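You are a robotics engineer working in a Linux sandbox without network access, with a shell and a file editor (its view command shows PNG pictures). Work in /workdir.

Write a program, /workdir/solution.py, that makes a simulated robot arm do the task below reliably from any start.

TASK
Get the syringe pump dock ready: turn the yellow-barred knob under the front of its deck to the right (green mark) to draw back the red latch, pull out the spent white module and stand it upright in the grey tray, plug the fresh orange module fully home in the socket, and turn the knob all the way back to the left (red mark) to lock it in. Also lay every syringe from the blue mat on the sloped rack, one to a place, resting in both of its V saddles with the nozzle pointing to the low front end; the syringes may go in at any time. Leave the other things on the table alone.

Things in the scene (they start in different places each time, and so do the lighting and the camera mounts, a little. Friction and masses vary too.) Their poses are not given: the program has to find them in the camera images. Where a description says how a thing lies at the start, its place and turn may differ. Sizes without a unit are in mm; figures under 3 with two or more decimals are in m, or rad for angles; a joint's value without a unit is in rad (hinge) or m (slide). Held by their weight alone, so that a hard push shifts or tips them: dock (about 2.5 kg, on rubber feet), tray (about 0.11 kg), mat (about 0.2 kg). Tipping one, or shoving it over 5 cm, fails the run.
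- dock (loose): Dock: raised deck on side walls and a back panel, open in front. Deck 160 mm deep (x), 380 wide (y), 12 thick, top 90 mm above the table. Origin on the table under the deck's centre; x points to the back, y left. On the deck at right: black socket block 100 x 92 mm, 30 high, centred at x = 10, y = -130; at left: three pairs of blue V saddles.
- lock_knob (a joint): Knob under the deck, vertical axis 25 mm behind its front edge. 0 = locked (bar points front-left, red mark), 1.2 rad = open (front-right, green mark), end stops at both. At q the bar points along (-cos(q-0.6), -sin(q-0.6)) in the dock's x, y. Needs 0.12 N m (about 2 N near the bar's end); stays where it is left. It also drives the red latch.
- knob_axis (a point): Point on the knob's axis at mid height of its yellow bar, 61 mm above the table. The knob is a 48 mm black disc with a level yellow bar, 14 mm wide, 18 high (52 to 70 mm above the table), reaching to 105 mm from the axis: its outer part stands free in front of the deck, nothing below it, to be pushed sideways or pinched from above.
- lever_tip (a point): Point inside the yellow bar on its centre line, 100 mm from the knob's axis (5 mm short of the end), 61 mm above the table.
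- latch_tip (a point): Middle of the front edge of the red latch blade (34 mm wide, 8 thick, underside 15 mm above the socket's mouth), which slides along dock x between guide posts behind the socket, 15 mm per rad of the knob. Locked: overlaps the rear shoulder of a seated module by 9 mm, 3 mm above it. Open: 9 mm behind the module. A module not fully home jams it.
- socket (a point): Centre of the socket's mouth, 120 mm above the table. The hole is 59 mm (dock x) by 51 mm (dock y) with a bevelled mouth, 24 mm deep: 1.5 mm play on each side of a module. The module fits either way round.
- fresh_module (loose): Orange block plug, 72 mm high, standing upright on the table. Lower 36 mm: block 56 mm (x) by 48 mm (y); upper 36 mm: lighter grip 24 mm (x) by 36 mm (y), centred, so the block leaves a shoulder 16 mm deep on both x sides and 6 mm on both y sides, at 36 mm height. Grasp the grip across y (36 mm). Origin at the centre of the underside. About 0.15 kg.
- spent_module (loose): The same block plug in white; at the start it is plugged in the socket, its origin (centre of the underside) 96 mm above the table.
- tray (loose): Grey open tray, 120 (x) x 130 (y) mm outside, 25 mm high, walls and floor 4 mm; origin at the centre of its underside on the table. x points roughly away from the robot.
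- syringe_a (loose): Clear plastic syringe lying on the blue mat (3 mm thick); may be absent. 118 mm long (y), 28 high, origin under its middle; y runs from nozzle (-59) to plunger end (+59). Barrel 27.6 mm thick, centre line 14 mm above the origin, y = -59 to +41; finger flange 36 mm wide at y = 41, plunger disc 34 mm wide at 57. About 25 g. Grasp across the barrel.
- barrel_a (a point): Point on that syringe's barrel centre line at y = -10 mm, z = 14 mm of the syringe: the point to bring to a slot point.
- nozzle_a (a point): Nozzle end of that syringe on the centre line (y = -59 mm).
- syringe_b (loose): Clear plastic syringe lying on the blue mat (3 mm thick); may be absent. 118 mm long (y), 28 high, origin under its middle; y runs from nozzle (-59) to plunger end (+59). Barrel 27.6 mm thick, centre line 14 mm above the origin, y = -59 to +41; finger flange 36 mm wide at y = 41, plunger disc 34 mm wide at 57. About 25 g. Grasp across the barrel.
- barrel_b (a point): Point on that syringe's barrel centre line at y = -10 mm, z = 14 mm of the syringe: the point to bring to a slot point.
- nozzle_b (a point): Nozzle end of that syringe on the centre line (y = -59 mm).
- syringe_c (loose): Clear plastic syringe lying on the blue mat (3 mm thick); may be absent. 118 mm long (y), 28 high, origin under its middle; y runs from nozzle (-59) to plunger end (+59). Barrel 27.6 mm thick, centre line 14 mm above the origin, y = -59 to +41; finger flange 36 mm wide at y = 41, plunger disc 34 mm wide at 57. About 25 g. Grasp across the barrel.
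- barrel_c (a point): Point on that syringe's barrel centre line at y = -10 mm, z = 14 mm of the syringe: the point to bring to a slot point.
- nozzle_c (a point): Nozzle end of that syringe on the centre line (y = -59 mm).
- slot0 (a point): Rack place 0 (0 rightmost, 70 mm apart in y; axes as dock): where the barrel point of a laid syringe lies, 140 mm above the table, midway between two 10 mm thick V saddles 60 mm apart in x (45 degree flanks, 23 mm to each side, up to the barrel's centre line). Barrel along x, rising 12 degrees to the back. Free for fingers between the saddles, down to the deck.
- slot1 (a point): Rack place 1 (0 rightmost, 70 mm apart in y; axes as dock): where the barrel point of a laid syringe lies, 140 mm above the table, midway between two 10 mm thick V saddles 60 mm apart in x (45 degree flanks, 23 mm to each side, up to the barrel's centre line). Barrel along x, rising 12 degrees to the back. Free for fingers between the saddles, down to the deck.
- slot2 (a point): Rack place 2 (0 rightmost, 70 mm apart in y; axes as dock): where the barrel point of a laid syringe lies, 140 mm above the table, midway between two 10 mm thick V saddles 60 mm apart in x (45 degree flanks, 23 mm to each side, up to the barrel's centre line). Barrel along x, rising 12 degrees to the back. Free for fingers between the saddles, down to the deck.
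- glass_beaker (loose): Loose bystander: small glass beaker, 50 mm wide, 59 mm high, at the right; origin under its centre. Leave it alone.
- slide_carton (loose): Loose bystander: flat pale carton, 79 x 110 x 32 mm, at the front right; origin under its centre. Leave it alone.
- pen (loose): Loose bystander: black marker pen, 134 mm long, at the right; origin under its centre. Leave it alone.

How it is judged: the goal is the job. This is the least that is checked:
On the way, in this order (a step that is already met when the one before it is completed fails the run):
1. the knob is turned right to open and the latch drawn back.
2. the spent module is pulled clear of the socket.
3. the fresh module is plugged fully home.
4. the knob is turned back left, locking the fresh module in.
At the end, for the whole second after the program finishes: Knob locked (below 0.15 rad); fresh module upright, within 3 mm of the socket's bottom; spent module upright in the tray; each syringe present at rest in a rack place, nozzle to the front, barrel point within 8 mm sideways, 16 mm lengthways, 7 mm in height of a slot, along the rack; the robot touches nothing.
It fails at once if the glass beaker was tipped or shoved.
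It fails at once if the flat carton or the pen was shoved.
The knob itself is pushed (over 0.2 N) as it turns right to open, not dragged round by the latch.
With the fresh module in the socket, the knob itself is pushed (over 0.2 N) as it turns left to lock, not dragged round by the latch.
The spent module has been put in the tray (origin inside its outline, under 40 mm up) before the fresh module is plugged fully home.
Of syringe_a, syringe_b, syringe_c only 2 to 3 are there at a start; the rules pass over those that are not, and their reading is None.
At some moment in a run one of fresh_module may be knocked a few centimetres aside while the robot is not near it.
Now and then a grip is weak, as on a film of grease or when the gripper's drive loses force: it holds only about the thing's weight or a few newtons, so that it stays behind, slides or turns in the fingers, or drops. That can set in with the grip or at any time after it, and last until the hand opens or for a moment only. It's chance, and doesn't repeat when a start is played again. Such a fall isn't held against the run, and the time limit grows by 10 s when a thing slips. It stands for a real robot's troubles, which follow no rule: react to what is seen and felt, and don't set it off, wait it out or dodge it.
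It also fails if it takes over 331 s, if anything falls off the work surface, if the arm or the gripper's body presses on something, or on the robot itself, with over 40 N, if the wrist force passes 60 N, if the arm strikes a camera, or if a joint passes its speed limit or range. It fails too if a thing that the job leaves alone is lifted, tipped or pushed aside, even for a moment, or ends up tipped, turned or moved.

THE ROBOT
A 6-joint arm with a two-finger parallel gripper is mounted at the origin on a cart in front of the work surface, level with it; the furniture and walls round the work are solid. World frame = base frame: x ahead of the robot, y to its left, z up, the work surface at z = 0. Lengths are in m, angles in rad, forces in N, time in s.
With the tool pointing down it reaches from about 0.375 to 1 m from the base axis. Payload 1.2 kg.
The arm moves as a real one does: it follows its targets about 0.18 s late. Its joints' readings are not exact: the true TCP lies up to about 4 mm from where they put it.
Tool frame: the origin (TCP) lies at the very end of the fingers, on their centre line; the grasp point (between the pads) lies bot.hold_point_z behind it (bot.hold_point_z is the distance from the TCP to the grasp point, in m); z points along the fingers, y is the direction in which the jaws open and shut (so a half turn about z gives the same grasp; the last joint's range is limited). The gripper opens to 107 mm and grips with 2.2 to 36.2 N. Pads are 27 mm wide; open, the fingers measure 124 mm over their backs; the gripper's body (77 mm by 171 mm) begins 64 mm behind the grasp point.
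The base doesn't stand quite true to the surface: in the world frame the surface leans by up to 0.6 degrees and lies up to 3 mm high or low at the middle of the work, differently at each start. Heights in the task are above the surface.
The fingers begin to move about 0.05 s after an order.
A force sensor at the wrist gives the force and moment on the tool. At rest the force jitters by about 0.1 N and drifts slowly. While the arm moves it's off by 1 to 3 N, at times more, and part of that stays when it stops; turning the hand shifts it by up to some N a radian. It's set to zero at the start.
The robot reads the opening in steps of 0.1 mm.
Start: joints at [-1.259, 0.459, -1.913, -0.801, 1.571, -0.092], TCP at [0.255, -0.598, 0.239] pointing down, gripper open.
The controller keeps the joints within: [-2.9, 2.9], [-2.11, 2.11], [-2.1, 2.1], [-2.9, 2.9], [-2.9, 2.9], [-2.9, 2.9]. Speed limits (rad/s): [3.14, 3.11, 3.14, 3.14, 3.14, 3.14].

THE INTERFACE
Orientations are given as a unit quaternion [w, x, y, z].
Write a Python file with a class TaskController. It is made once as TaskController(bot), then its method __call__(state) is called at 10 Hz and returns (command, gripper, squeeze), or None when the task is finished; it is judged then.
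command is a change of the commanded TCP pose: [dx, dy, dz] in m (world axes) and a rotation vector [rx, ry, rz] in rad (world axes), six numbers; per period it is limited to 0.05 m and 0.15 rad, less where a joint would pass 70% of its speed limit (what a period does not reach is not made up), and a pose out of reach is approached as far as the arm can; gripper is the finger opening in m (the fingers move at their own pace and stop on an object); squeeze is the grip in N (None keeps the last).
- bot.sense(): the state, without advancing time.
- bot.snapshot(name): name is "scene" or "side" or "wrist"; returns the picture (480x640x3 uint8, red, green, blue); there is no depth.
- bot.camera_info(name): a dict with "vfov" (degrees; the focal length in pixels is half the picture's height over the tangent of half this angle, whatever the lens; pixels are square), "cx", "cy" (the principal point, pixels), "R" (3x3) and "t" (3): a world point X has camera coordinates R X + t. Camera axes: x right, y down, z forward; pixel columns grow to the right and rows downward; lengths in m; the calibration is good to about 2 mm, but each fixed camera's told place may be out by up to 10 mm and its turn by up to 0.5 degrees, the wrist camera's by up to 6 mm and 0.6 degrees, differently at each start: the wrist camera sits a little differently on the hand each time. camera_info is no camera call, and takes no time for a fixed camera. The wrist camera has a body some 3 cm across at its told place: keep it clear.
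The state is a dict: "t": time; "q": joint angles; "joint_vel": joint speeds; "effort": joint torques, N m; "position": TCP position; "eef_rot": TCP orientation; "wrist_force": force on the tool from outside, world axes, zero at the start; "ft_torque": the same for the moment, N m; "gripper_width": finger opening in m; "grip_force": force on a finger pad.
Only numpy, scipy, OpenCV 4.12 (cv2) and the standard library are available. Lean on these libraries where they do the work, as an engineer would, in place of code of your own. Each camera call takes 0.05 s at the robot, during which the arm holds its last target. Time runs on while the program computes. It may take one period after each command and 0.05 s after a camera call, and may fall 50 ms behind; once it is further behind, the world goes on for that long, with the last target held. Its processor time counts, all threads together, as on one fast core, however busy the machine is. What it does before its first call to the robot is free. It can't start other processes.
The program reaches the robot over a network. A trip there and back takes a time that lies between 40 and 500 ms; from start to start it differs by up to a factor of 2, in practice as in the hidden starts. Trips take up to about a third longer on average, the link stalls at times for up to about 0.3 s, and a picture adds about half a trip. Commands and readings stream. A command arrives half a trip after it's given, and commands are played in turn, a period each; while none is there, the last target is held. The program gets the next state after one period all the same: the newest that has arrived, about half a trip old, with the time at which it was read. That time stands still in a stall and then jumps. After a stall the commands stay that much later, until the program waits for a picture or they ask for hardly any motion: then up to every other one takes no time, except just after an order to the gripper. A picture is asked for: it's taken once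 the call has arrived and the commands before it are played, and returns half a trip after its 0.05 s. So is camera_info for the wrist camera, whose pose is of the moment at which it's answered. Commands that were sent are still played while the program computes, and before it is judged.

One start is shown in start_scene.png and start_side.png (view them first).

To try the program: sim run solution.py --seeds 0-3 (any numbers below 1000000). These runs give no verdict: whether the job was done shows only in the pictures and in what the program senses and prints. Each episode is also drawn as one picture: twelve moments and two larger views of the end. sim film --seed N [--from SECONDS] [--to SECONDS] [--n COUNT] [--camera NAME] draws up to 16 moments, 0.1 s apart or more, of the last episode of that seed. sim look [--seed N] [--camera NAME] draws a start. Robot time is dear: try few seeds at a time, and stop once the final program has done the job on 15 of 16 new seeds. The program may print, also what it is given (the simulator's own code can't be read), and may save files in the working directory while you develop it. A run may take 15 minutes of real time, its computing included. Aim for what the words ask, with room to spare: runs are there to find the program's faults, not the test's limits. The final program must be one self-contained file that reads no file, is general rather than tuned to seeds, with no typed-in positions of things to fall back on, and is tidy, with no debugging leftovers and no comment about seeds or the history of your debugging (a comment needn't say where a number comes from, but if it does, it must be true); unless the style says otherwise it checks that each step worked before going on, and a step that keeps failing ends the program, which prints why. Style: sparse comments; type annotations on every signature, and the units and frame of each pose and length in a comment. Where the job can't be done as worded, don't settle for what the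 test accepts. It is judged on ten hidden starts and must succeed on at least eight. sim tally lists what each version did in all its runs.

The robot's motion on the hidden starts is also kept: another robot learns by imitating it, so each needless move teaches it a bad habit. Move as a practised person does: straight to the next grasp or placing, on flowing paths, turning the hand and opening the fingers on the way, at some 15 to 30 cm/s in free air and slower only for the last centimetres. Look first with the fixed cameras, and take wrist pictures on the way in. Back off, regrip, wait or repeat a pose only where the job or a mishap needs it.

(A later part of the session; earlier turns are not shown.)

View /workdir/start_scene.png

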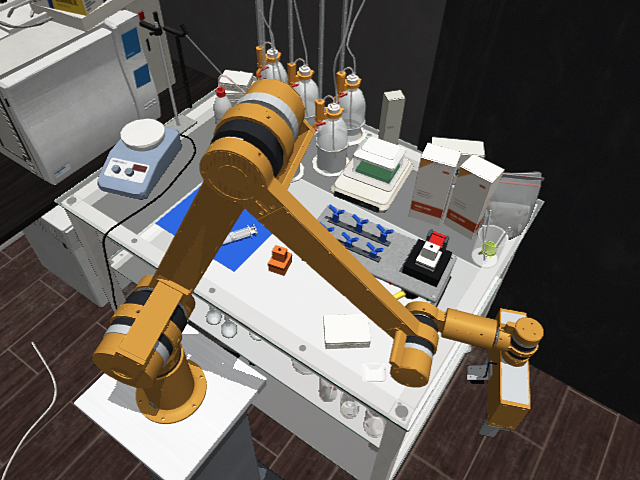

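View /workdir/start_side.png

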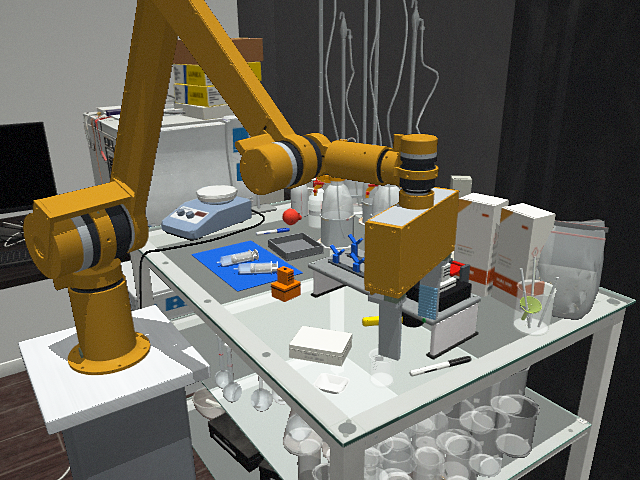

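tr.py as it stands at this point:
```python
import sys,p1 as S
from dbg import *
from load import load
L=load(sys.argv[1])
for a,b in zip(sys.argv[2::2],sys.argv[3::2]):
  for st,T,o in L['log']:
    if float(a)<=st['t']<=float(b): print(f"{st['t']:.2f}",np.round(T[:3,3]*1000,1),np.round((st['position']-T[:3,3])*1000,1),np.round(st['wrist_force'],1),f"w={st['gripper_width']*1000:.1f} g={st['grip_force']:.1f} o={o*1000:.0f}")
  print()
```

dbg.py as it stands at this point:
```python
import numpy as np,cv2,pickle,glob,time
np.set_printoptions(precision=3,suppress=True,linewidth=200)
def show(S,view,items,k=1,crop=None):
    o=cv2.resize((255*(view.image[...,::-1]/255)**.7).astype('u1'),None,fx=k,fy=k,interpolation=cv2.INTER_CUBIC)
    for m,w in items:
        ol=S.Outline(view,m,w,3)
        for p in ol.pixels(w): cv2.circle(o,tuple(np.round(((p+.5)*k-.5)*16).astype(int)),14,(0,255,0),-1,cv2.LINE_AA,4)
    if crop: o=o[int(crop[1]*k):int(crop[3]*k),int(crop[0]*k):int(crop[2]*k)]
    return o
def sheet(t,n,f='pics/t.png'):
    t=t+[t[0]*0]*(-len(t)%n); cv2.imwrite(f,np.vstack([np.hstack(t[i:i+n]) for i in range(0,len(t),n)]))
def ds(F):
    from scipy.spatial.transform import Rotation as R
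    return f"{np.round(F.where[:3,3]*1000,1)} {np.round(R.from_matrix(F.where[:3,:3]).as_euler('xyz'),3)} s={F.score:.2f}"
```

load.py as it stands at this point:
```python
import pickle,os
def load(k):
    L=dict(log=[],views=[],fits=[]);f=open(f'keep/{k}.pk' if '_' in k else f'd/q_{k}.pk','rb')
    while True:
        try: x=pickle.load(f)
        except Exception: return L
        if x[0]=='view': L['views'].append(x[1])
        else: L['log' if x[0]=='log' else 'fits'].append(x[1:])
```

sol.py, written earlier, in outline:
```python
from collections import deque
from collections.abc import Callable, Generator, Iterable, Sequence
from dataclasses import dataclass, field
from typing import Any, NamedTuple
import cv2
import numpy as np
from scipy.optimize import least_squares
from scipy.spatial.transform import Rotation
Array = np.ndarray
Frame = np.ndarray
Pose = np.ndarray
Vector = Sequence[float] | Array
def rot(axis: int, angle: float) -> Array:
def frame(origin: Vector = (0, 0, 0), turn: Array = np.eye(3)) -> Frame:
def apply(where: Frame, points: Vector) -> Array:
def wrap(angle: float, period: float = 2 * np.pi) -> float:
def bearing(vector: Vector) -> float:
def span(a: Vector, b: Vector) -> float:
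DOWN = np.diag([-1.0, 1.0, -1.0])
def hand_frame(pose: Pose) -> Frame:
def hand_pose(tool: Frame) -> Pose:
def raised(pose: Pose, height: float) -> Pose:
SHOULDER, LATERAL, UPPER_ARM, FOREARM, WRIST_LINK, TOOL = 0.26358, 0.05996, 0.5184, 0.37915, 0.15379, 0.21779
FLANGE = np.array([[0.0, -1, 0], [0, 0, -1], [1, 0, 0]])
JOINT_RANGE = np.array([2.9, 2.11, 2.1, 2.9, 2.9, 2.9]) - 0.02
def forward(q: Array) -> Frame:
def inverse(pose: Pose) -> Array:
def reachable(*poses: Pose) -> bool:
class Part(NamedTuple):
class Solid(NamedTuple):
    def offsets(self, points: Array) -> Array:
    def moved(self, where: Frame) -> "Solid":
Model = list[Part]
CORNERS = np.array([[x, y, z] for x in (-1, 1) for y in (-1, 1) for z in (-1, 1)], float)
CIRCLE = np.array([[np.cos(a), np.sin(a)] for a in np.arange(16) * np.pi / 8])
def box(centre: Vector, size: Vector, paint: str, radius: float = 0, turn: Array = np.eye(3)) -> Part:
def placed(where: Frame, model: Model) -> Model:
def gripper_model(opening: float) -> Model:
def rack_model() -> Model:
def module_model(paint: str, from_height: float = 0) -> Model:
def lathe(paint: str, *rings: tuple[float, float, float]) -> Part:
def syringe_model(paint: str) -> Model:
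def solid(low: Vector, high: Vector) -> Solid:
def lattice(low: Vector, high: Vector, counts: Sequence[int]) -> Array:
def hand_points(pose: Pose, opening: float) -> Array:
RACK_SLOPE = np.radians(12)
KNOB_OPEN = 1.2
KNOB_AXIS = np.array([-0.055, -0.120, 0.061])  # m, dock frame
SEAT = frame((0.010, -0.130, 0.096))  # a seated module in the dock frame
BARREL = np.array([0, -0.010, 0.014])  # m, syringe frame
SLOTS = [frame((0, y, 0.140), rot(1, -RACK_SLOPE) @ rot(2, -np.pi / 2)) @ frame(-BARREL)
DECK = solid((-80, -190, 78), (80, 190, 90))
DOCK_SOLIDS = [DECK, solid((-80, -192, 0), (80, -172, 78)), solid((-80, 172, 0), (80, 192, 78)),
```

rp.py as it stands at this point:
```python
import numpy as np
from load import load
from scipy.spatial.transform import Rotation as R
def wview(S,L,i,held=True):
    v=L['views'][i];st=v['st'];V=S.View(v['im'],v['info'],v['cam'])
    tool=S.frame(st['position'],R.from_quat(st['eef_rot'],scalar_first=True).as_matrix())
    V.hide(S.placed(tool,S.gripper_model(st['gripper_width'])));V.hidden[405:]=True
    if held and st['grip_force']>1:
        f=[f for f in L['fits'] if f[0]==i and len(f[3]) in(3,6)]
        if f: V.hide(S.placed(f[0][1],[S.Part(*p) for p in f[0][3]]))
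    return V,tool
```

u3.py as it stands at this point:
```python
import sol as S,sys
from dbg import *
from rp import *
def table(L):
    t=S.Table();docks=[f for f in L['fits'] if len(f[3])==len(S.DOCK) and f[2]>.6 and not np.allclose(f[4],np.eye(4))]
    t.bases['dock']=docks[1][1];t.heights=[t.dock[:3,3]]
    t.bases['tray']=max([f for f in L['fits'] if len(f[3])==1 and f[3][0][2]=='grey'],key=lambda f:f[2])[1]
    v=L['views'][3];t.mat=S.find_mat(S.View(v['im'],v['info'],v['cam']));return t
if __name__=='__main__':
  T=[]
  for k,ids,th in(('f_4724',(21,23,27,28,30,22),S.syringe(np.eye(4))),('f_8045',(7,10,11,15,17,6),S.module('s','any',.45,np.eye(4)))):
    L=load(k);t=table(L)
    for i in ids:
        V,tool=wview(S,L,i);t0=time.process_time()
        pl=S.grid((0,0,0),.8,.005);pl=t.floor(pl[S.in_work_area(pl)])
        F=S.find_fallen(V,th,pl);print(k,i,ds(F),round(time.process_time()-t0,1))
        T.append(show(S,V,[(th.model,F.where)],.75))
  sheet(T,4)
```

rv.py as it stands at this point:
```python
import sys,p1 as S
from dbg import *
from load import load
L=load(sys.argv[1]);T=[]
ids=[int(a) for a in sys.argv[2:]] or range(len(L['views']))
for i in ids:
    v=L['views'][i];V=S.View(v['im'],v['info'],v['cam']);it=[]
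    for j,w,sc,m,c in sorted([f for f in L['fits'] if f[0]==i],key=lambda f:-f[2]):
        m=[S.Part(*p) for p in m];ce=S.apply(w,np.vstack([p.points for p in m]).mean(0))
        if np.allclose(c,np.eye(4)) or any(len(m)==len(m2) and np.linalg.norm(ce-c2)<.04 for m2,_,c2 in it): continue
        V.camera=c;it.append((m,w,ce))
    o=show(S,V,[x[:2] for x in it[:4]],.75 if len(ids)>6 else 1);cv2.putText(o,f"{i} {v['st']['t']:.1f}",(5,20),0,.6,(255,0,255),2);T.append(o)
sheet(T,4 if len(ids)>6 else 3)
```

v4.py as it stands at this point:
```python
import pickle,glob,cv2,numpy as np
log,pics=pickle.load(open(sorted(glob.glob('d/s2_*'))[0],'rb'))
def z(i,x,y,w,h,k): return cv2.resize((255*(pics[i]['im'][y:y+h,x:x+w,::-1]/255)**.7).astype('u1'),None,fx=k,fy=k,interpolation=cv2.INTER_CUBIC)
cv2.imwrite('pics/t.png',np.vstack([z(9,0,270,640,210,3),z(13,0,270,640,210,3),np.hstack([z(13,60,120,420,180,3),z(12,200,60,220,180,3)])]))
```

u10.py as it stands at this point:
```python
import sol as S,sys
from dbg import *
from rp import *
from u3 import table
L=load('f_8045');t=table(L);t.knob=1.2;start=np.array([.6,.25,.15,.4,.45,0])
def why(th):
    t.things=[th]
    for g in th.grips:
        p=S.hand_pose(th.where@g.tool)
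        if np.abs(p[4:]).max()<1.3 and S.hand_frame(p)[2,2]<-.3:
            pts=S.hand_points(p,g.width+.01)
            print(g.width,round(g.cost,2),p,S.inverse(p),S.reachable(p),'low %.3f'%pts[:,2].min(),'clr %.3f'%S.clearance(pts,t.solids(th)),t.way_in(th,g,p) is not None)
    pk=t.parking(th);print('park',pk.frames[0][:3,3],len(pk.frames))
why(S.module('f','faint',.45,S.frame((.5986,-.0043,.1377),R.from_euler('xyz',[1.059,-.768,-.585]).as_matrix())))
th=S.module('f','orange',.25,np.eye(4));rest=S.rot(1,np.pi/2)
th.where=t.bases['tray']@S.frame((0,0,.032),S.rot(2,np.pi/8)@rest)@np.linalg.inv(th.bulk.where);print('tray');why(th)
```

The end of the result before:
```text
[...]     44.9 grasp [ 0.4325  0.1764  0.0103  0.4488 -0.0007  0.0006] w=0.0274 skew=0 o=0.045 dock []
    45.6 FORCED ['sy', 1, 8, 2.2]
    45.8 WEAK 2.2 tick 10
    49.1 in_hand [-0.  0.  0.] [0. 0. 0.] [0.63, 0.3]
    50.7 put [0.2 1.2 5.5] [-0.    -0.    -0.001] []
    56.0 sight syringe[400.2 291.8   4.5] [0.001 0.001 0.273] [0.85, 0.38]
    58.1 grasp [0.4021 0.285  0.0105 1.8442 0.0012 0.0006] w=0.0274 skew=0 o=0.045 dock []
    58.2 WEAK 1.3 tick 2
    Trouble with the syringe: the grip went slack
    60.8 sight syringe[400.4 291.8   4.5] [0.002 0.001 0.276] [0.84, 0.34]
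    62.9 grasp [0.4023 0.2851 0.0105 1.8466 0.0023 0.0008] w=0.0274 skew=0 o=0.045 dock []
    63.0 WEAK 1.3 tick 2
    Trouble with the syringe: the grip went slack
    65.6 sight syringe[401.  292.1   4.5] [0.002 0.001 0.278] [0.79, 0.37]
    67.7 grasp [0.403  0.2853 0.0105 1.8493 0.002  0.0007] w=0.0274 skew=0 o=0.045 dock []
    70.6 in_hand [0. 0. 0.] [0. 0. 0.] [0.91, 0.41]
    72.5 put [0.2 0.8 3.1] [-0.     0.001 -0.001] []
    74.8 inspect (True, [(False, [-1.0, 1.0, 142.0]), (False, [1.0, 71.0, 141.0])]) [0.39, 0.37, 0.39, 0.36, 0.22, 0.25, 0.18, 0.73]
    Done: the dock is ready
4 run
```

```bash
cd /workdir && for k in 8045 5005 4724 3057; do cp d/q_$k.pk keep/g_$k.pk; done; python3 tr.py 3057 57.5 59.2 62.5 63.8 67.3 68.3 44.6 45.2; cat > raw.py <<'E'
import sys
from dbg import *
from load import load
L=load(sys.argv[1]);t0,t1=map(float,sys.argv[2:4]);T=[]
for i,v in enumerate(L['views']):
    if t0<=v['st']['t']<=t1:
        o=cv2.resize((255*(v['im'][...,::-1]/255)**.7).astype('u1'),None,fx=.6,fy=.6,interpolation=cv2.INTER_AREA);cv2.putText(o,f"{i} {v['st']['t']:.1f}",(5,20),0,.6,(255,0,255),2);T.append(o)
sheet(T[:15],5,sys.argv[4] if len(sys.argv)>4 else 'pics/t.png')
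E
python3 raw.py 8045 15 130 pics/a.png; python3 raw.py 5005 72 160 pics/b.png; python3 raw.py 4724 63 135 pics/c.png
```

View /workdir/pics/a.png

View /workdir/pics/b.png

View /workdir/pics/c.png

```text
57.53 [402.1 285.   10.5] [-0.2  0.2 10.3] [ 0.5 -0.7 -0.1] w=45.4 g=0.0 o=45
57.62 [402.1 285.   10.5] [-0.2  0.2  6.3] [ 0.3 -0.   0.1] w=45.4 g=0.0 o=0
57.73 [402.1 285.   10.5] [-0.2  0.2  3. ] [ 0.2 -0.3  0.4] w=45.4 g=0.0 o=0
57.83 [402.1 285.   10.5] [-0.2  0.2  1.2] [ 0.1 -0.3 -0.2] w=45.4 g=0.0 o=0
57.93 [402.1 285.   10.5] [-0.2  0.2  0.4] [ 0.2 -0.2 -0.1] w=35.5 g=0.0 o=0
58.02 [402.1 285.   10.5] [-0.2  0.2  0.2] [ 0.2 -0.1  1.6] w=27.2 g=12.0 o=0
58.13 [402.1 285.   11.2] [-0.1  0.2 -0.6] [-0.1 -0.2  1.7] w=27.2 g=12.0 o=0
58.23 [402.1 285.   12.6] [-0.1  0.3 -2.1] [ 0.1  0.1 -0. ] w=27.4 g=1.3 o=0
58.33 [402.1 285.   13.1] [-0.1  0.2 -2.9] [ 0.2 -0.1 -0. ] w=27.5 g=0.8 o=0
58.42 [402.1 285.   12.8] [-0.1  0.2 -2.6] [0.1 0.  0.1] w=27.5 g=0.8 o=0
58.53 [402.1 285.   12.1] [-0.1  0.2 -1.9] [ 0.1  0.1 -0.2] w=27.5 g=0.8 o=0
58.62 [402.1 285.   11.5] [-0.3  0.2 -0.7] [-0.1  0.1 -0.3] w=27.5 g=0.8 o=0
58.73 [402.1 285.   10.8] [-0.1  0.2  1. ] [ 0.4 -0.3 -0. ] w=27.5 g=0.8 o=0
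58.83 [402.1 285.   10.5] [-0.   0.3  1.7] [ 0.4 -0.1 -0.1] w=27.5 g=0.8 o=0
58.93 [402.1 285.   10.5] [-0.   0.3  1.7] [ 0.3 -0.1 -0.2] w=27.5 g=0.8 o=45
59.03 [402.1 285.   10.5] [0.  0.3 1.7] [ 0.3 -0.2 -0.1] w=27.5 g=0.8 o=45
59.13 [402.1 285.   10.5] [0.  0.3 1.1] [ 0.3 -0.1 -0. ] w=27.5 g=0.8 o=45

62.51 [402.3 285.1  10.5] [0. 0. 4.] [ 0.3 -0.1 -0.1] w=45.4 g=0.0 o=0
62.61 [402.3 285.1  10.5] [0.1 0.  2.2] [0.3 0.3 0.1] w=45.4 g=0.0 o=0
62.72 [402.3 285.1  10.5] [0.2 0.1 1.3] [ 0.3 -0.1 -0.1] w=35.5 g=0.0 o=0
62.81 [402.3 285.1  10.5] [0.2 0.1 1.1] [ 0.1 -0.2  1.7] w=27.2 g=12.0 o=0
62.91 [402.3 285.1  11.2] [0.2 0.1 0.3] [-0.  -0.   1.6] w=27.2 g=12.0 o=0
63.00 [402.3 285.1  12.6] [ 0.3  0.1 -1.2] [-0.  -0.1  0.3] w=27.4 g=1.3 o=0
63.12 [402.3 285.1  13.2] [ 0.2  0.1 -2. ] [0.1 0.1 0.2] w=27.5 g=0.8 o=0
63.22 [402.3 285.1  12.8] [ 0.2  0.1 -1.7] [0.1 0.  0.3] w=27.5 g=0.8 o=0
63.32 [402.3 285.1  12.2] [ 0.2  0.1 -1. ] [0.1 0.2 0.1] w=27.5 g=0.8 o=0
63.42 [402.3 285.1  11.5] [0.1 0.  0.4] [ 0.2  0.  -0. ] w=27.5 g=0.8 o=0
63.52 [402.3 285.1  10.8] [0.2 0.1 2. ] [ 0.4  0.  -0.2] w=27.5 g=0.8 o=0
63.62 [402.3 285.1  10.5] [0.3 0.2 2.7] [ 0.4  0.1 -0. ] w=27.5 g=0.8 o=0
63.71 [402.3 285.1  10.5] [0.3 0.2 2.7] [ 0.4 -0.1 -0.1] w=27.5 g=0.8 o=45

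67.39 [403.  285.3  10.5] [0.1 0.  2.2] [ 0.2 -0.5 -0.2] w=45.4 g=0.0 o=0
67.49 [403.  285.3  10.5] [0.2 0.1 1.3] [ 0.1 -0.1 -0.3] w=35.5 g=0.0 o=0
67.58 [403.  285.3  10.5] [0.2 0.1 1.1] [-0.1 -0.3  1.4] w=27.2 g=12.0 o=0
67.68 [403.  285.3  11.2] [0.2 0.1 0.4] [-0.1 -0.3  1.2] w=27.2 g=12.0 o=0
67.78 [403.  285.3  13.5] [ 0.2  0.1 -1.9] [-0.2 -0.3  2.7] w=27.2 g=12.0 o=0
67.89 [403.  285.3  17.2] [ 0.2  0.1 -5.7] [-0.1 -0.3  3.6] w=27.2 g=12.0 o=0
67.99 [403.5 284.4  23.8] [ -0.4   1.  -12.3] [-0.1 -0.3  3.7] w=27.2 g=12.0 o=0
68.09 [405.8 280.8  34.6] [ -2.6   4.6 -23. ] [-0.  -0.2  2.7] w=27.2 g=12.0 o=0
68.19 [410.2 273.6  49.6] [ -6.9  11.8 -37. ] [ 0.3 -0.1 -0.7] w=27.2 g=12.0 o=0
68.29 [417.3 262.2  67.3] [-14.   23.3 -51.1] [ 0.5  0.4 -0.6] w=27.2 g=12.0 o=0

44.65 [432.5 176.4  10.3] [-0.1  0.6  0.5] [0.3 0.6 0.1] w=38.3 g=0.0 o=0
44.77 [432.5 176.4  10.3] [-0.1  0.6  0.3] [0.2 0.5 2.1] w=27.2 g=12.0 o=0
44.87 [432.5 176.4  11.1] [-0.1  0.6 -0.5] [0.2 0.4 2.1] w=27.2 g=12.0 o=0
44.97 [432.5 176.4  13.3] [-0.1  0.6 -2.8] [0.2 0.4 3.4] w=27.2 g=12.0 o=0
45.06 [432.5 176.4  17.1] [-0.1  0.6 -6.5] [0.3 0.5 4.4] w=27.2 g=12.0 o=0
45.17 [432.9 175.8  23.3] [ -0.5   1.3 -12.8] [0.2 0.5 4.5] w=27.2 g=12.0 o=0
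```

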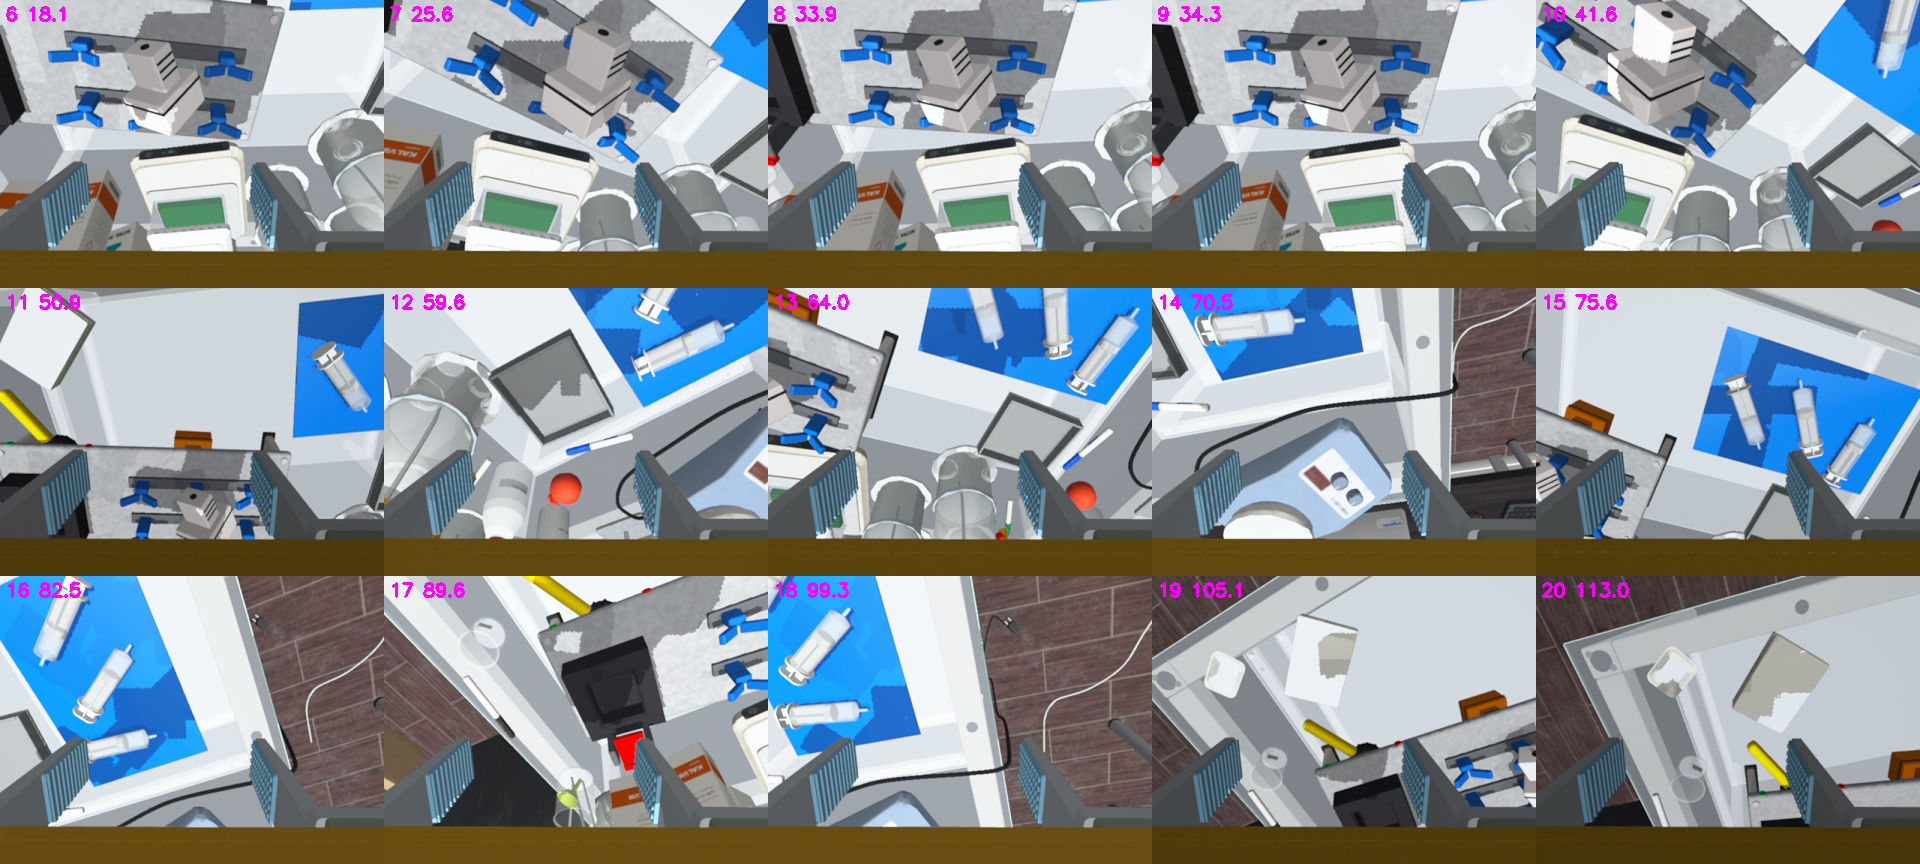

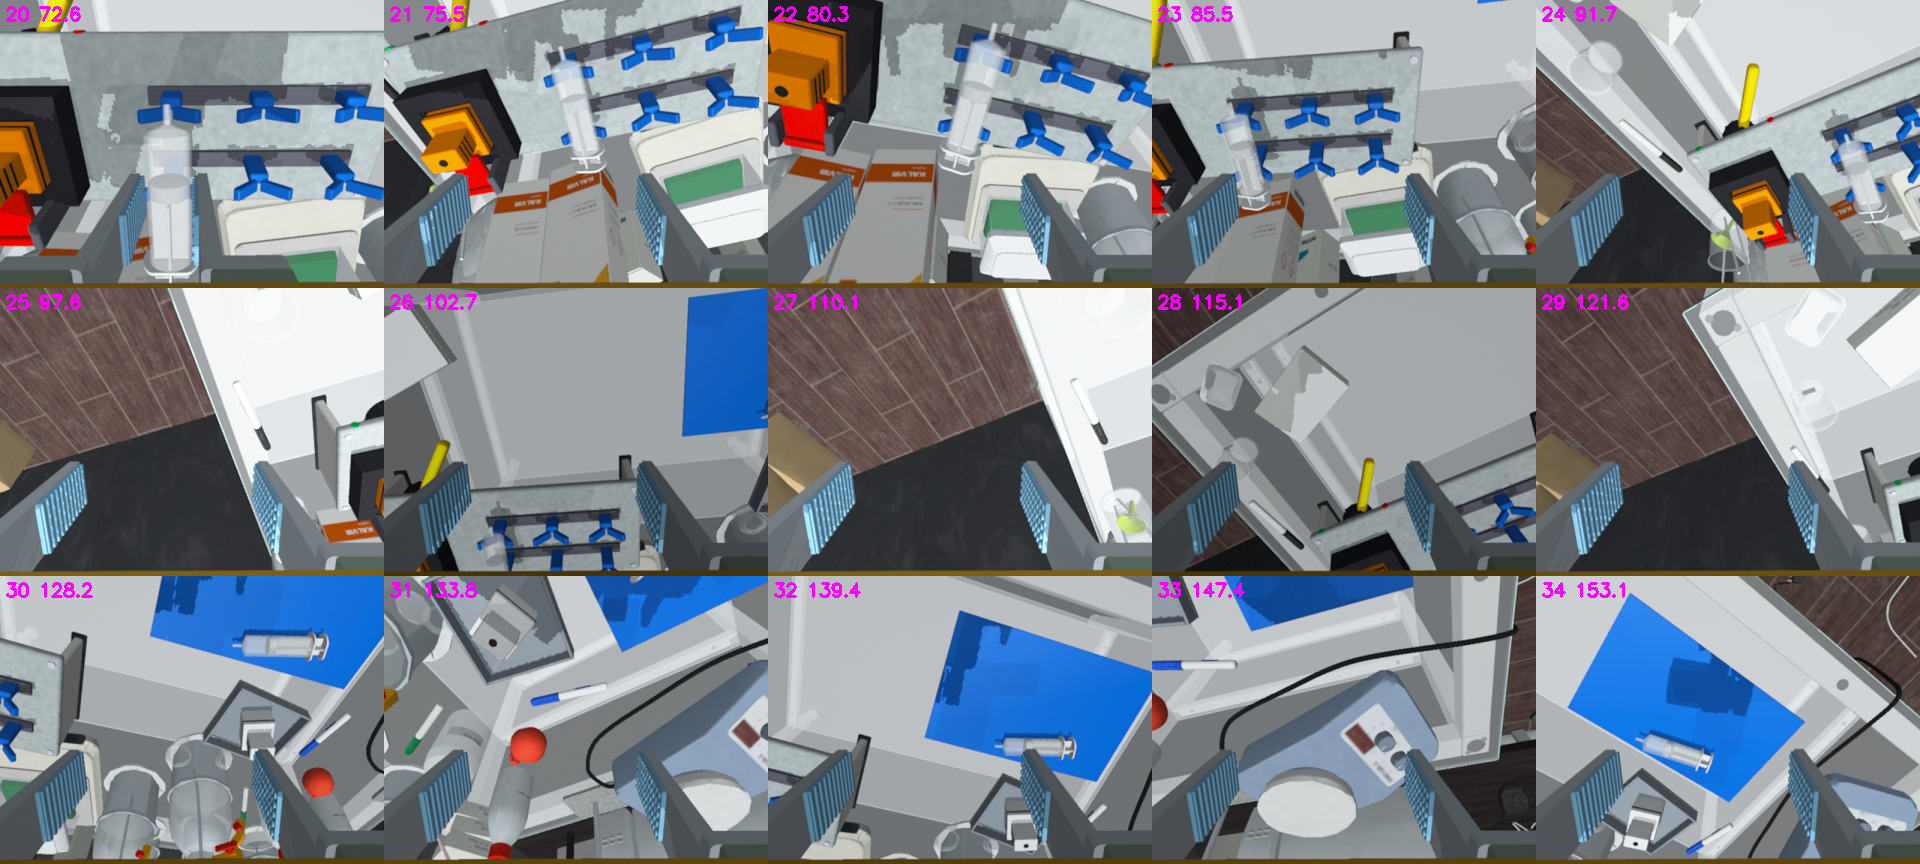

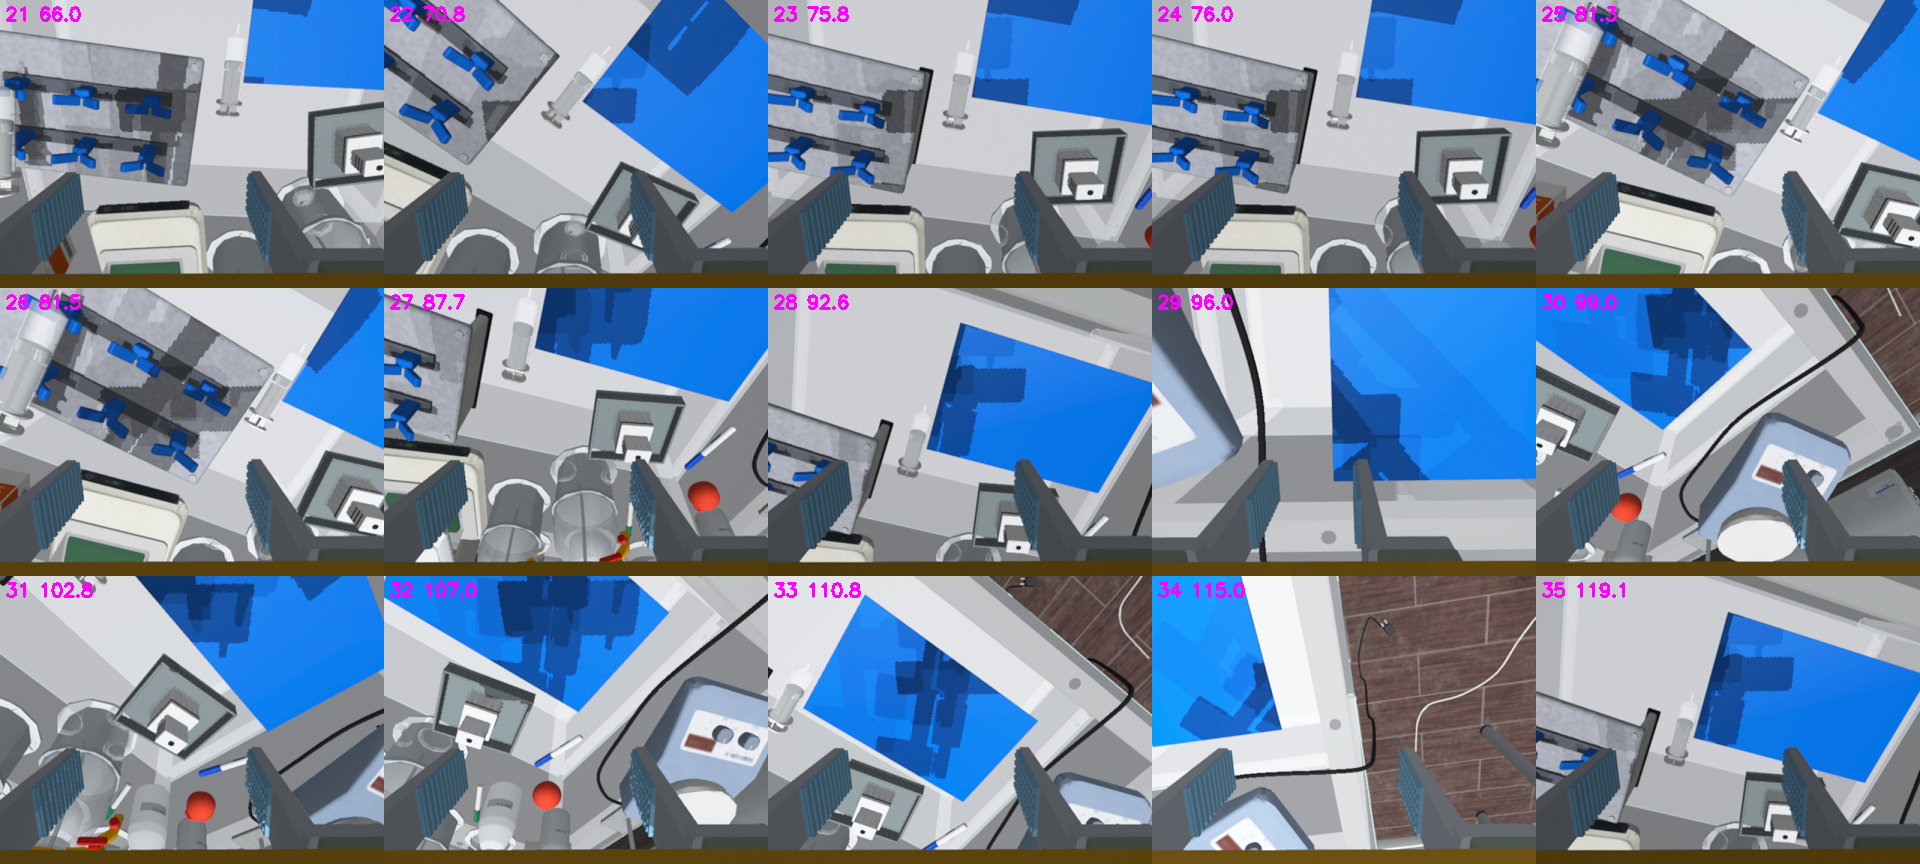

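```bash
cd /workdir && python3 - <<'E'
s=open('u10.py').read().split("why(S.module")[0].replace("'f_8045'","'g_8045'")
s+="why(S.module('f','faint',.45,S.frame((.5923,-.0388,.1332),R.from_euler('xyz',[1.322,-.932,-1.15]).as_matrix())))\n"
open('u10.py','w').write(s)
E
python3 u10.py | awk '$1<0.04' | head -40
cat > u11.py <<'E'
import sol as S,sys
from dbg import *
from rp import *
from u3 import table
L=load('g_5005');t=table(L);T=[]
for i in(21,22,23,24):
    V,_=wview(S,L,i);F=S.locate([V],S.SYRINGE,t.dock@S.SLOTS[0],.014,[0],(.01,.003,.001,.01,.01,.02))
    print(ds(S.Fit(np.linalg.inv(t.dock@S.SLOTS[0])@F.where,F.score)),S.agreement(V,S.SYRINGE,F.where),S.agreement(V,S.SYRINGE_IN_HAND,F.where))
    V.image[V.edge_maps(.5).max(0)>.7]=(255,0,0);c=V.project(F.where[:3,3])[0];x,y=max(c[0]-100,0),max(c[1]-110,0)
    T.append(show(S,V,[(S.SYRINGE,F.where)],2.4,(int(x/5)*5,int(y/5)*5,int(x/5)*5+200,int(y/5)*5+220)))
sheet([cv2.resize(x,(480,528)) for x in T],4)
E
python3 u11.py
```

View /workdir/pics/t.png

```text
0.036 2.1 [ 0.549 -0.047  0.138 -0.785  0.835  1.038] [-0.488  0.598 -2.118  0.934 -2.365  0.284] False low 0.086 clr 0.000 False
0.036 0.6 [ 0.549 -0.047  0.138  2.357 -0.835 -1.038] [-0.488  0.598 -2.118  0.934 -2.365 -2.858] False low 0.086 clr 0.000 False
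0.036 4.6 [ 0.539 -0.05   0.14  -0.785  0.835  1.038] [-0.506  0.589 -2.137  0.932 -2.381  0.271] False low 0.087 clr 0.000 False
0.036 3.1 [ 0.539 -0.05   0.14   2.357 -0.835 -1.038] [-0.506  0.589 -2.137  0.932 -2.381 -2.87 ] False low 0.087 clr 0.000 False
0.036 2.7 [ 0.546 -0.047  0.137 -0.555  0.72   0.876] [-0.504  0.658 -1.945  1.347 -2.413  0.058] True low 0.099 clr 0.000 False
0.024 4.2 [ 0.547 -0.052  0.138  1.183  0.474 -1.125] [-0.222  0.519 -2.227  0.789 -1.616 -1.073] False low 0.081 clr 0.000 False
0.036 0.0 [ 0.546 -0.047  0.137  2.587 -0.72  -0.876] [-0.504  0.658 -1.945  1.347 -2.413 -3.084] False low 0.099 clr 0.000 False
0.024 1.5 [ 0.547 -0.052  0.138 -1.958 -0.474  1.125] [-0.222  0.519 -2.227  0.789 -1.616  2.069] False low 0.081 clr 0.000 False
0.036 5.2 [ 0.536 -0.049  0.139 -0.555  0.72   0.876] [-0.521  0.651 -1.964  1.349 -2.424  0.039] True low 0.100 clr 0.000 False
0.024 6.7 [ 0.537 -0.054  0.14   1.183  0.474 -1.125] [-0.234  0.507 -2.251  0.778 -1.628 -1.078] False low 0.082 clr 0.000 False
0.036 2.5 [ 0.536 -0.049  0.139  2.587 -0.72  -0.876] [-0.521  0.651 -1.964  1.349 -2.424 -3.102] False low 0.100 clr 0.000 False
0.024 4.0 [ 0.537 -0.054  0.14  -1.958 -0.474  1.125] [-0.234  0.507 -2.251  0.778 -1.628  2.064] False low 0.082 clr 0.000 False
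0.036 3.75 [ 0.542 -0.047  0.136 -0.255  0.471  0.706] [-0.492  0.806 -1.67   1.971 -2.363 -0.303] True low 0.112 clr 0.000 False
0.024 5.25 [ 0.544 -0.054  0.137  0.853  0.302 -0.999] [-0.053  0.557 -2.052  1.129 -1.169 -0.956] True low 0.096 clr 0.000 False
0.036 1.05 [ 0.542 -0.047  0.136 -3.396 -0.471 -0.706] [-0.492  0.806 -1.67   1.971 -2.363  2.839] True low 0.112 clr 0.000 False
0.024 2.55 [ 0.544 -0.054  0.137 -2.288 -0.302  0.999] [-0.053  0.557 -2.052  1.129 -1.169  2.185] True low 0.096 clr 0.000 False
0.036 6.25 [ 0.532 -0.049  0.138 -0.255  0.471  0.706] [-0.506  0.798 -1.695  1.97  -2.366 -0.323] True low 0.113 clr 0.000 False
0.024 7.75 [ 0.534 -0.057  0.139  0.853  0.302 -0.999] [-0.061  0.542 -2.078  1.116 -1.175 -0.961] True low 0.097 clr 0.000 False
0.036 3.55 [ 0.532 -0.049  0.138 -3.396 -0.471 -0.706] [-0.506  0.798 -1.695  1.97  -2.366  2.819] True low 0.113 clr 0.000 False
0.024 5.05 [ 0.534 -0.057  0.139 -2.288 -0.302  0.999] [-0.061  0.542 -2.078  1.116 -1.175  2.181] True low 0.097 clr 0.000 False
0.036 4.35 [ 0.54  -0.046  0.135 -0.119  0.315  0.653] [-0.469  0.889 -1.536  2.257 -2.286 -0.447] True low 0.113 clr 0.000 False
0.024 5.85 [ 0.542 -0.056  0.137  0.682  0.19  -0.957] [ 0.019  0.627 -1.911  1.368 -0.956 -0.834] True low 0.104 clr 0.000 False
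0.036 1.65 [ 0.54  -0.046  0.135 -3.26  -0.315 -0.653] [-0.469  0.889 -1.536  2.257 -2.286  2.695] True low 0.113 clr 0.000 False
0.024 3.15 [ 0.542 -0.056  0.137 -2.459 -0.19   0.957] [ 0.019  0.627 -1.911  1.368 -0.956  2.307] True low 0.104 clr 0.000 False
0.036 6.85 [ 0.53  -0.049  0.137 -0.119  0.315  0.653] [-0.482  0.879 -1.564  2.251 -2.286 -0.464] True low 0.115 clr 0.000 False
0.024 8.35 [ 0.533 -0.058  0.138  0.682  0.19  -0.957] [ 0.014  0.612 -1.939  1.353 -0.959 -0.838] True low 0.105 clr 0.000 False
0.036 4.15 [ 0.53  -0.049  0.137 -3.26  -0.315 -0.653] [-0.482  0.879 -1.564  2.251 -2.286  2.678] True low 0.115 clr 0.000 False
0.024 5.65 [ 0.533 -0.058  0.138 -2.459 -0.19   0.957] [ 0.014  0.612 -1.939  1.353 -0.959  2.303] True low 0.105 clr 0.000 False
0.036 4.95 [ 0.539 -0.046  0.135  0.004  0.155  0.625] [-0.438  0.967 -1.411  2.503 -2.192 -0.547] True low 0.115 clr 0.000 False
0.024 6.45 [ 0.541 -0.056  0.137  0.519  0.073 -0.936] [ 0.07   0.733 -1.746  1.653 -0.787 -0.659] True low 0.110 clr 0.000 False
0.036 2.25 [ 0.539 -0.046  0.135 -3.138 -0.155 -0.625] [-0.438  0.967 -1.411  2.503 -2.192  2.595] True low 0.115 clr 0.000 False
0.024 3.75 [ 0.541 -0.056  0.137 -2.623 -0.073  0.936] [ 0.07   0.733 -1.746  1.653 -0.787  2.483] True low 0.110 clr 0.000 False
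0.036 7.45 [ 0.529 -0.048  0.137  0.004  0.155  0.625] [-0.45   0.956 -1.442  2.493 -2.19  -0.56 ] True low 0.116 clr 0.000 False
0.024 8.95 [ 0.532 -0.059  0.138  0.519  0.073 -0.936] [ 0.066  0.718 -1.776  1.635 -0.788 -0.663] True low 0.111 clr 0.000 False
0.036 4.75 [ 0.529 -0.048  0.137 -3.138 -0.155 -0.625] [-0.45   0.956 -1.442  2.493 -2.19   2.581] True low 0.116 clr 0.000 False
0.024 6.25 [ 0.532 -0.059  0.138 -2.623 -0.073  0.936] [ 0.066  0.718 -1.776  1.635 -0.788  2.479] True low 0.111 clr 0.000 False
0.036 6.06 [ 0.538 -0.046  0.135  0.219 -0.147  0.624] [-0.37   1.114 -1.193  2.891 -2.004 -0.65 ] False low 0.115 clr 0.000 False
0.024 7.56 [ 0.54  -0.057  0.137  0.22  -0.147 -0.947] [ 0.113  0.991 -1.43   2.289 -0.616 -0.184] True low 0.106 clr 0.000 False
0.036 3.36 [ 0.538 -0.046  0.135 -2.922  0.147 -0.624] [-0.37   1.114 -1.193  2.891 -2.004  2.491] False low 0.115 clr 0.000 False
0.024 4.86 [ 0.54  -0.057  0.137 -2.921  0.147  0.947] [ 0.113  0.991 -1.43   2.289 -0.616  2.958] False low 0.106 clr 0.000 False
[ 1.  -7.6 -0.5] [-0.009 -0.002  0.034] s=0.49 0.31495394438284197 0.39152297924128404
[ 0.5 -1.3 -4.2] [-0.016  0.001  0.01 ] s=0.63 0.38442226117076717 0.3645532572960614
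[ 0.9 -0.5  0.6] [0.004 0.001 0.012] s=0.33 0.20694653710399913 0.1924603061050017
[-0.8 -9.3  1.3] [-0.008  0.    -0.027] s=0.47 0.23428839099710133 0.296458053657504
```

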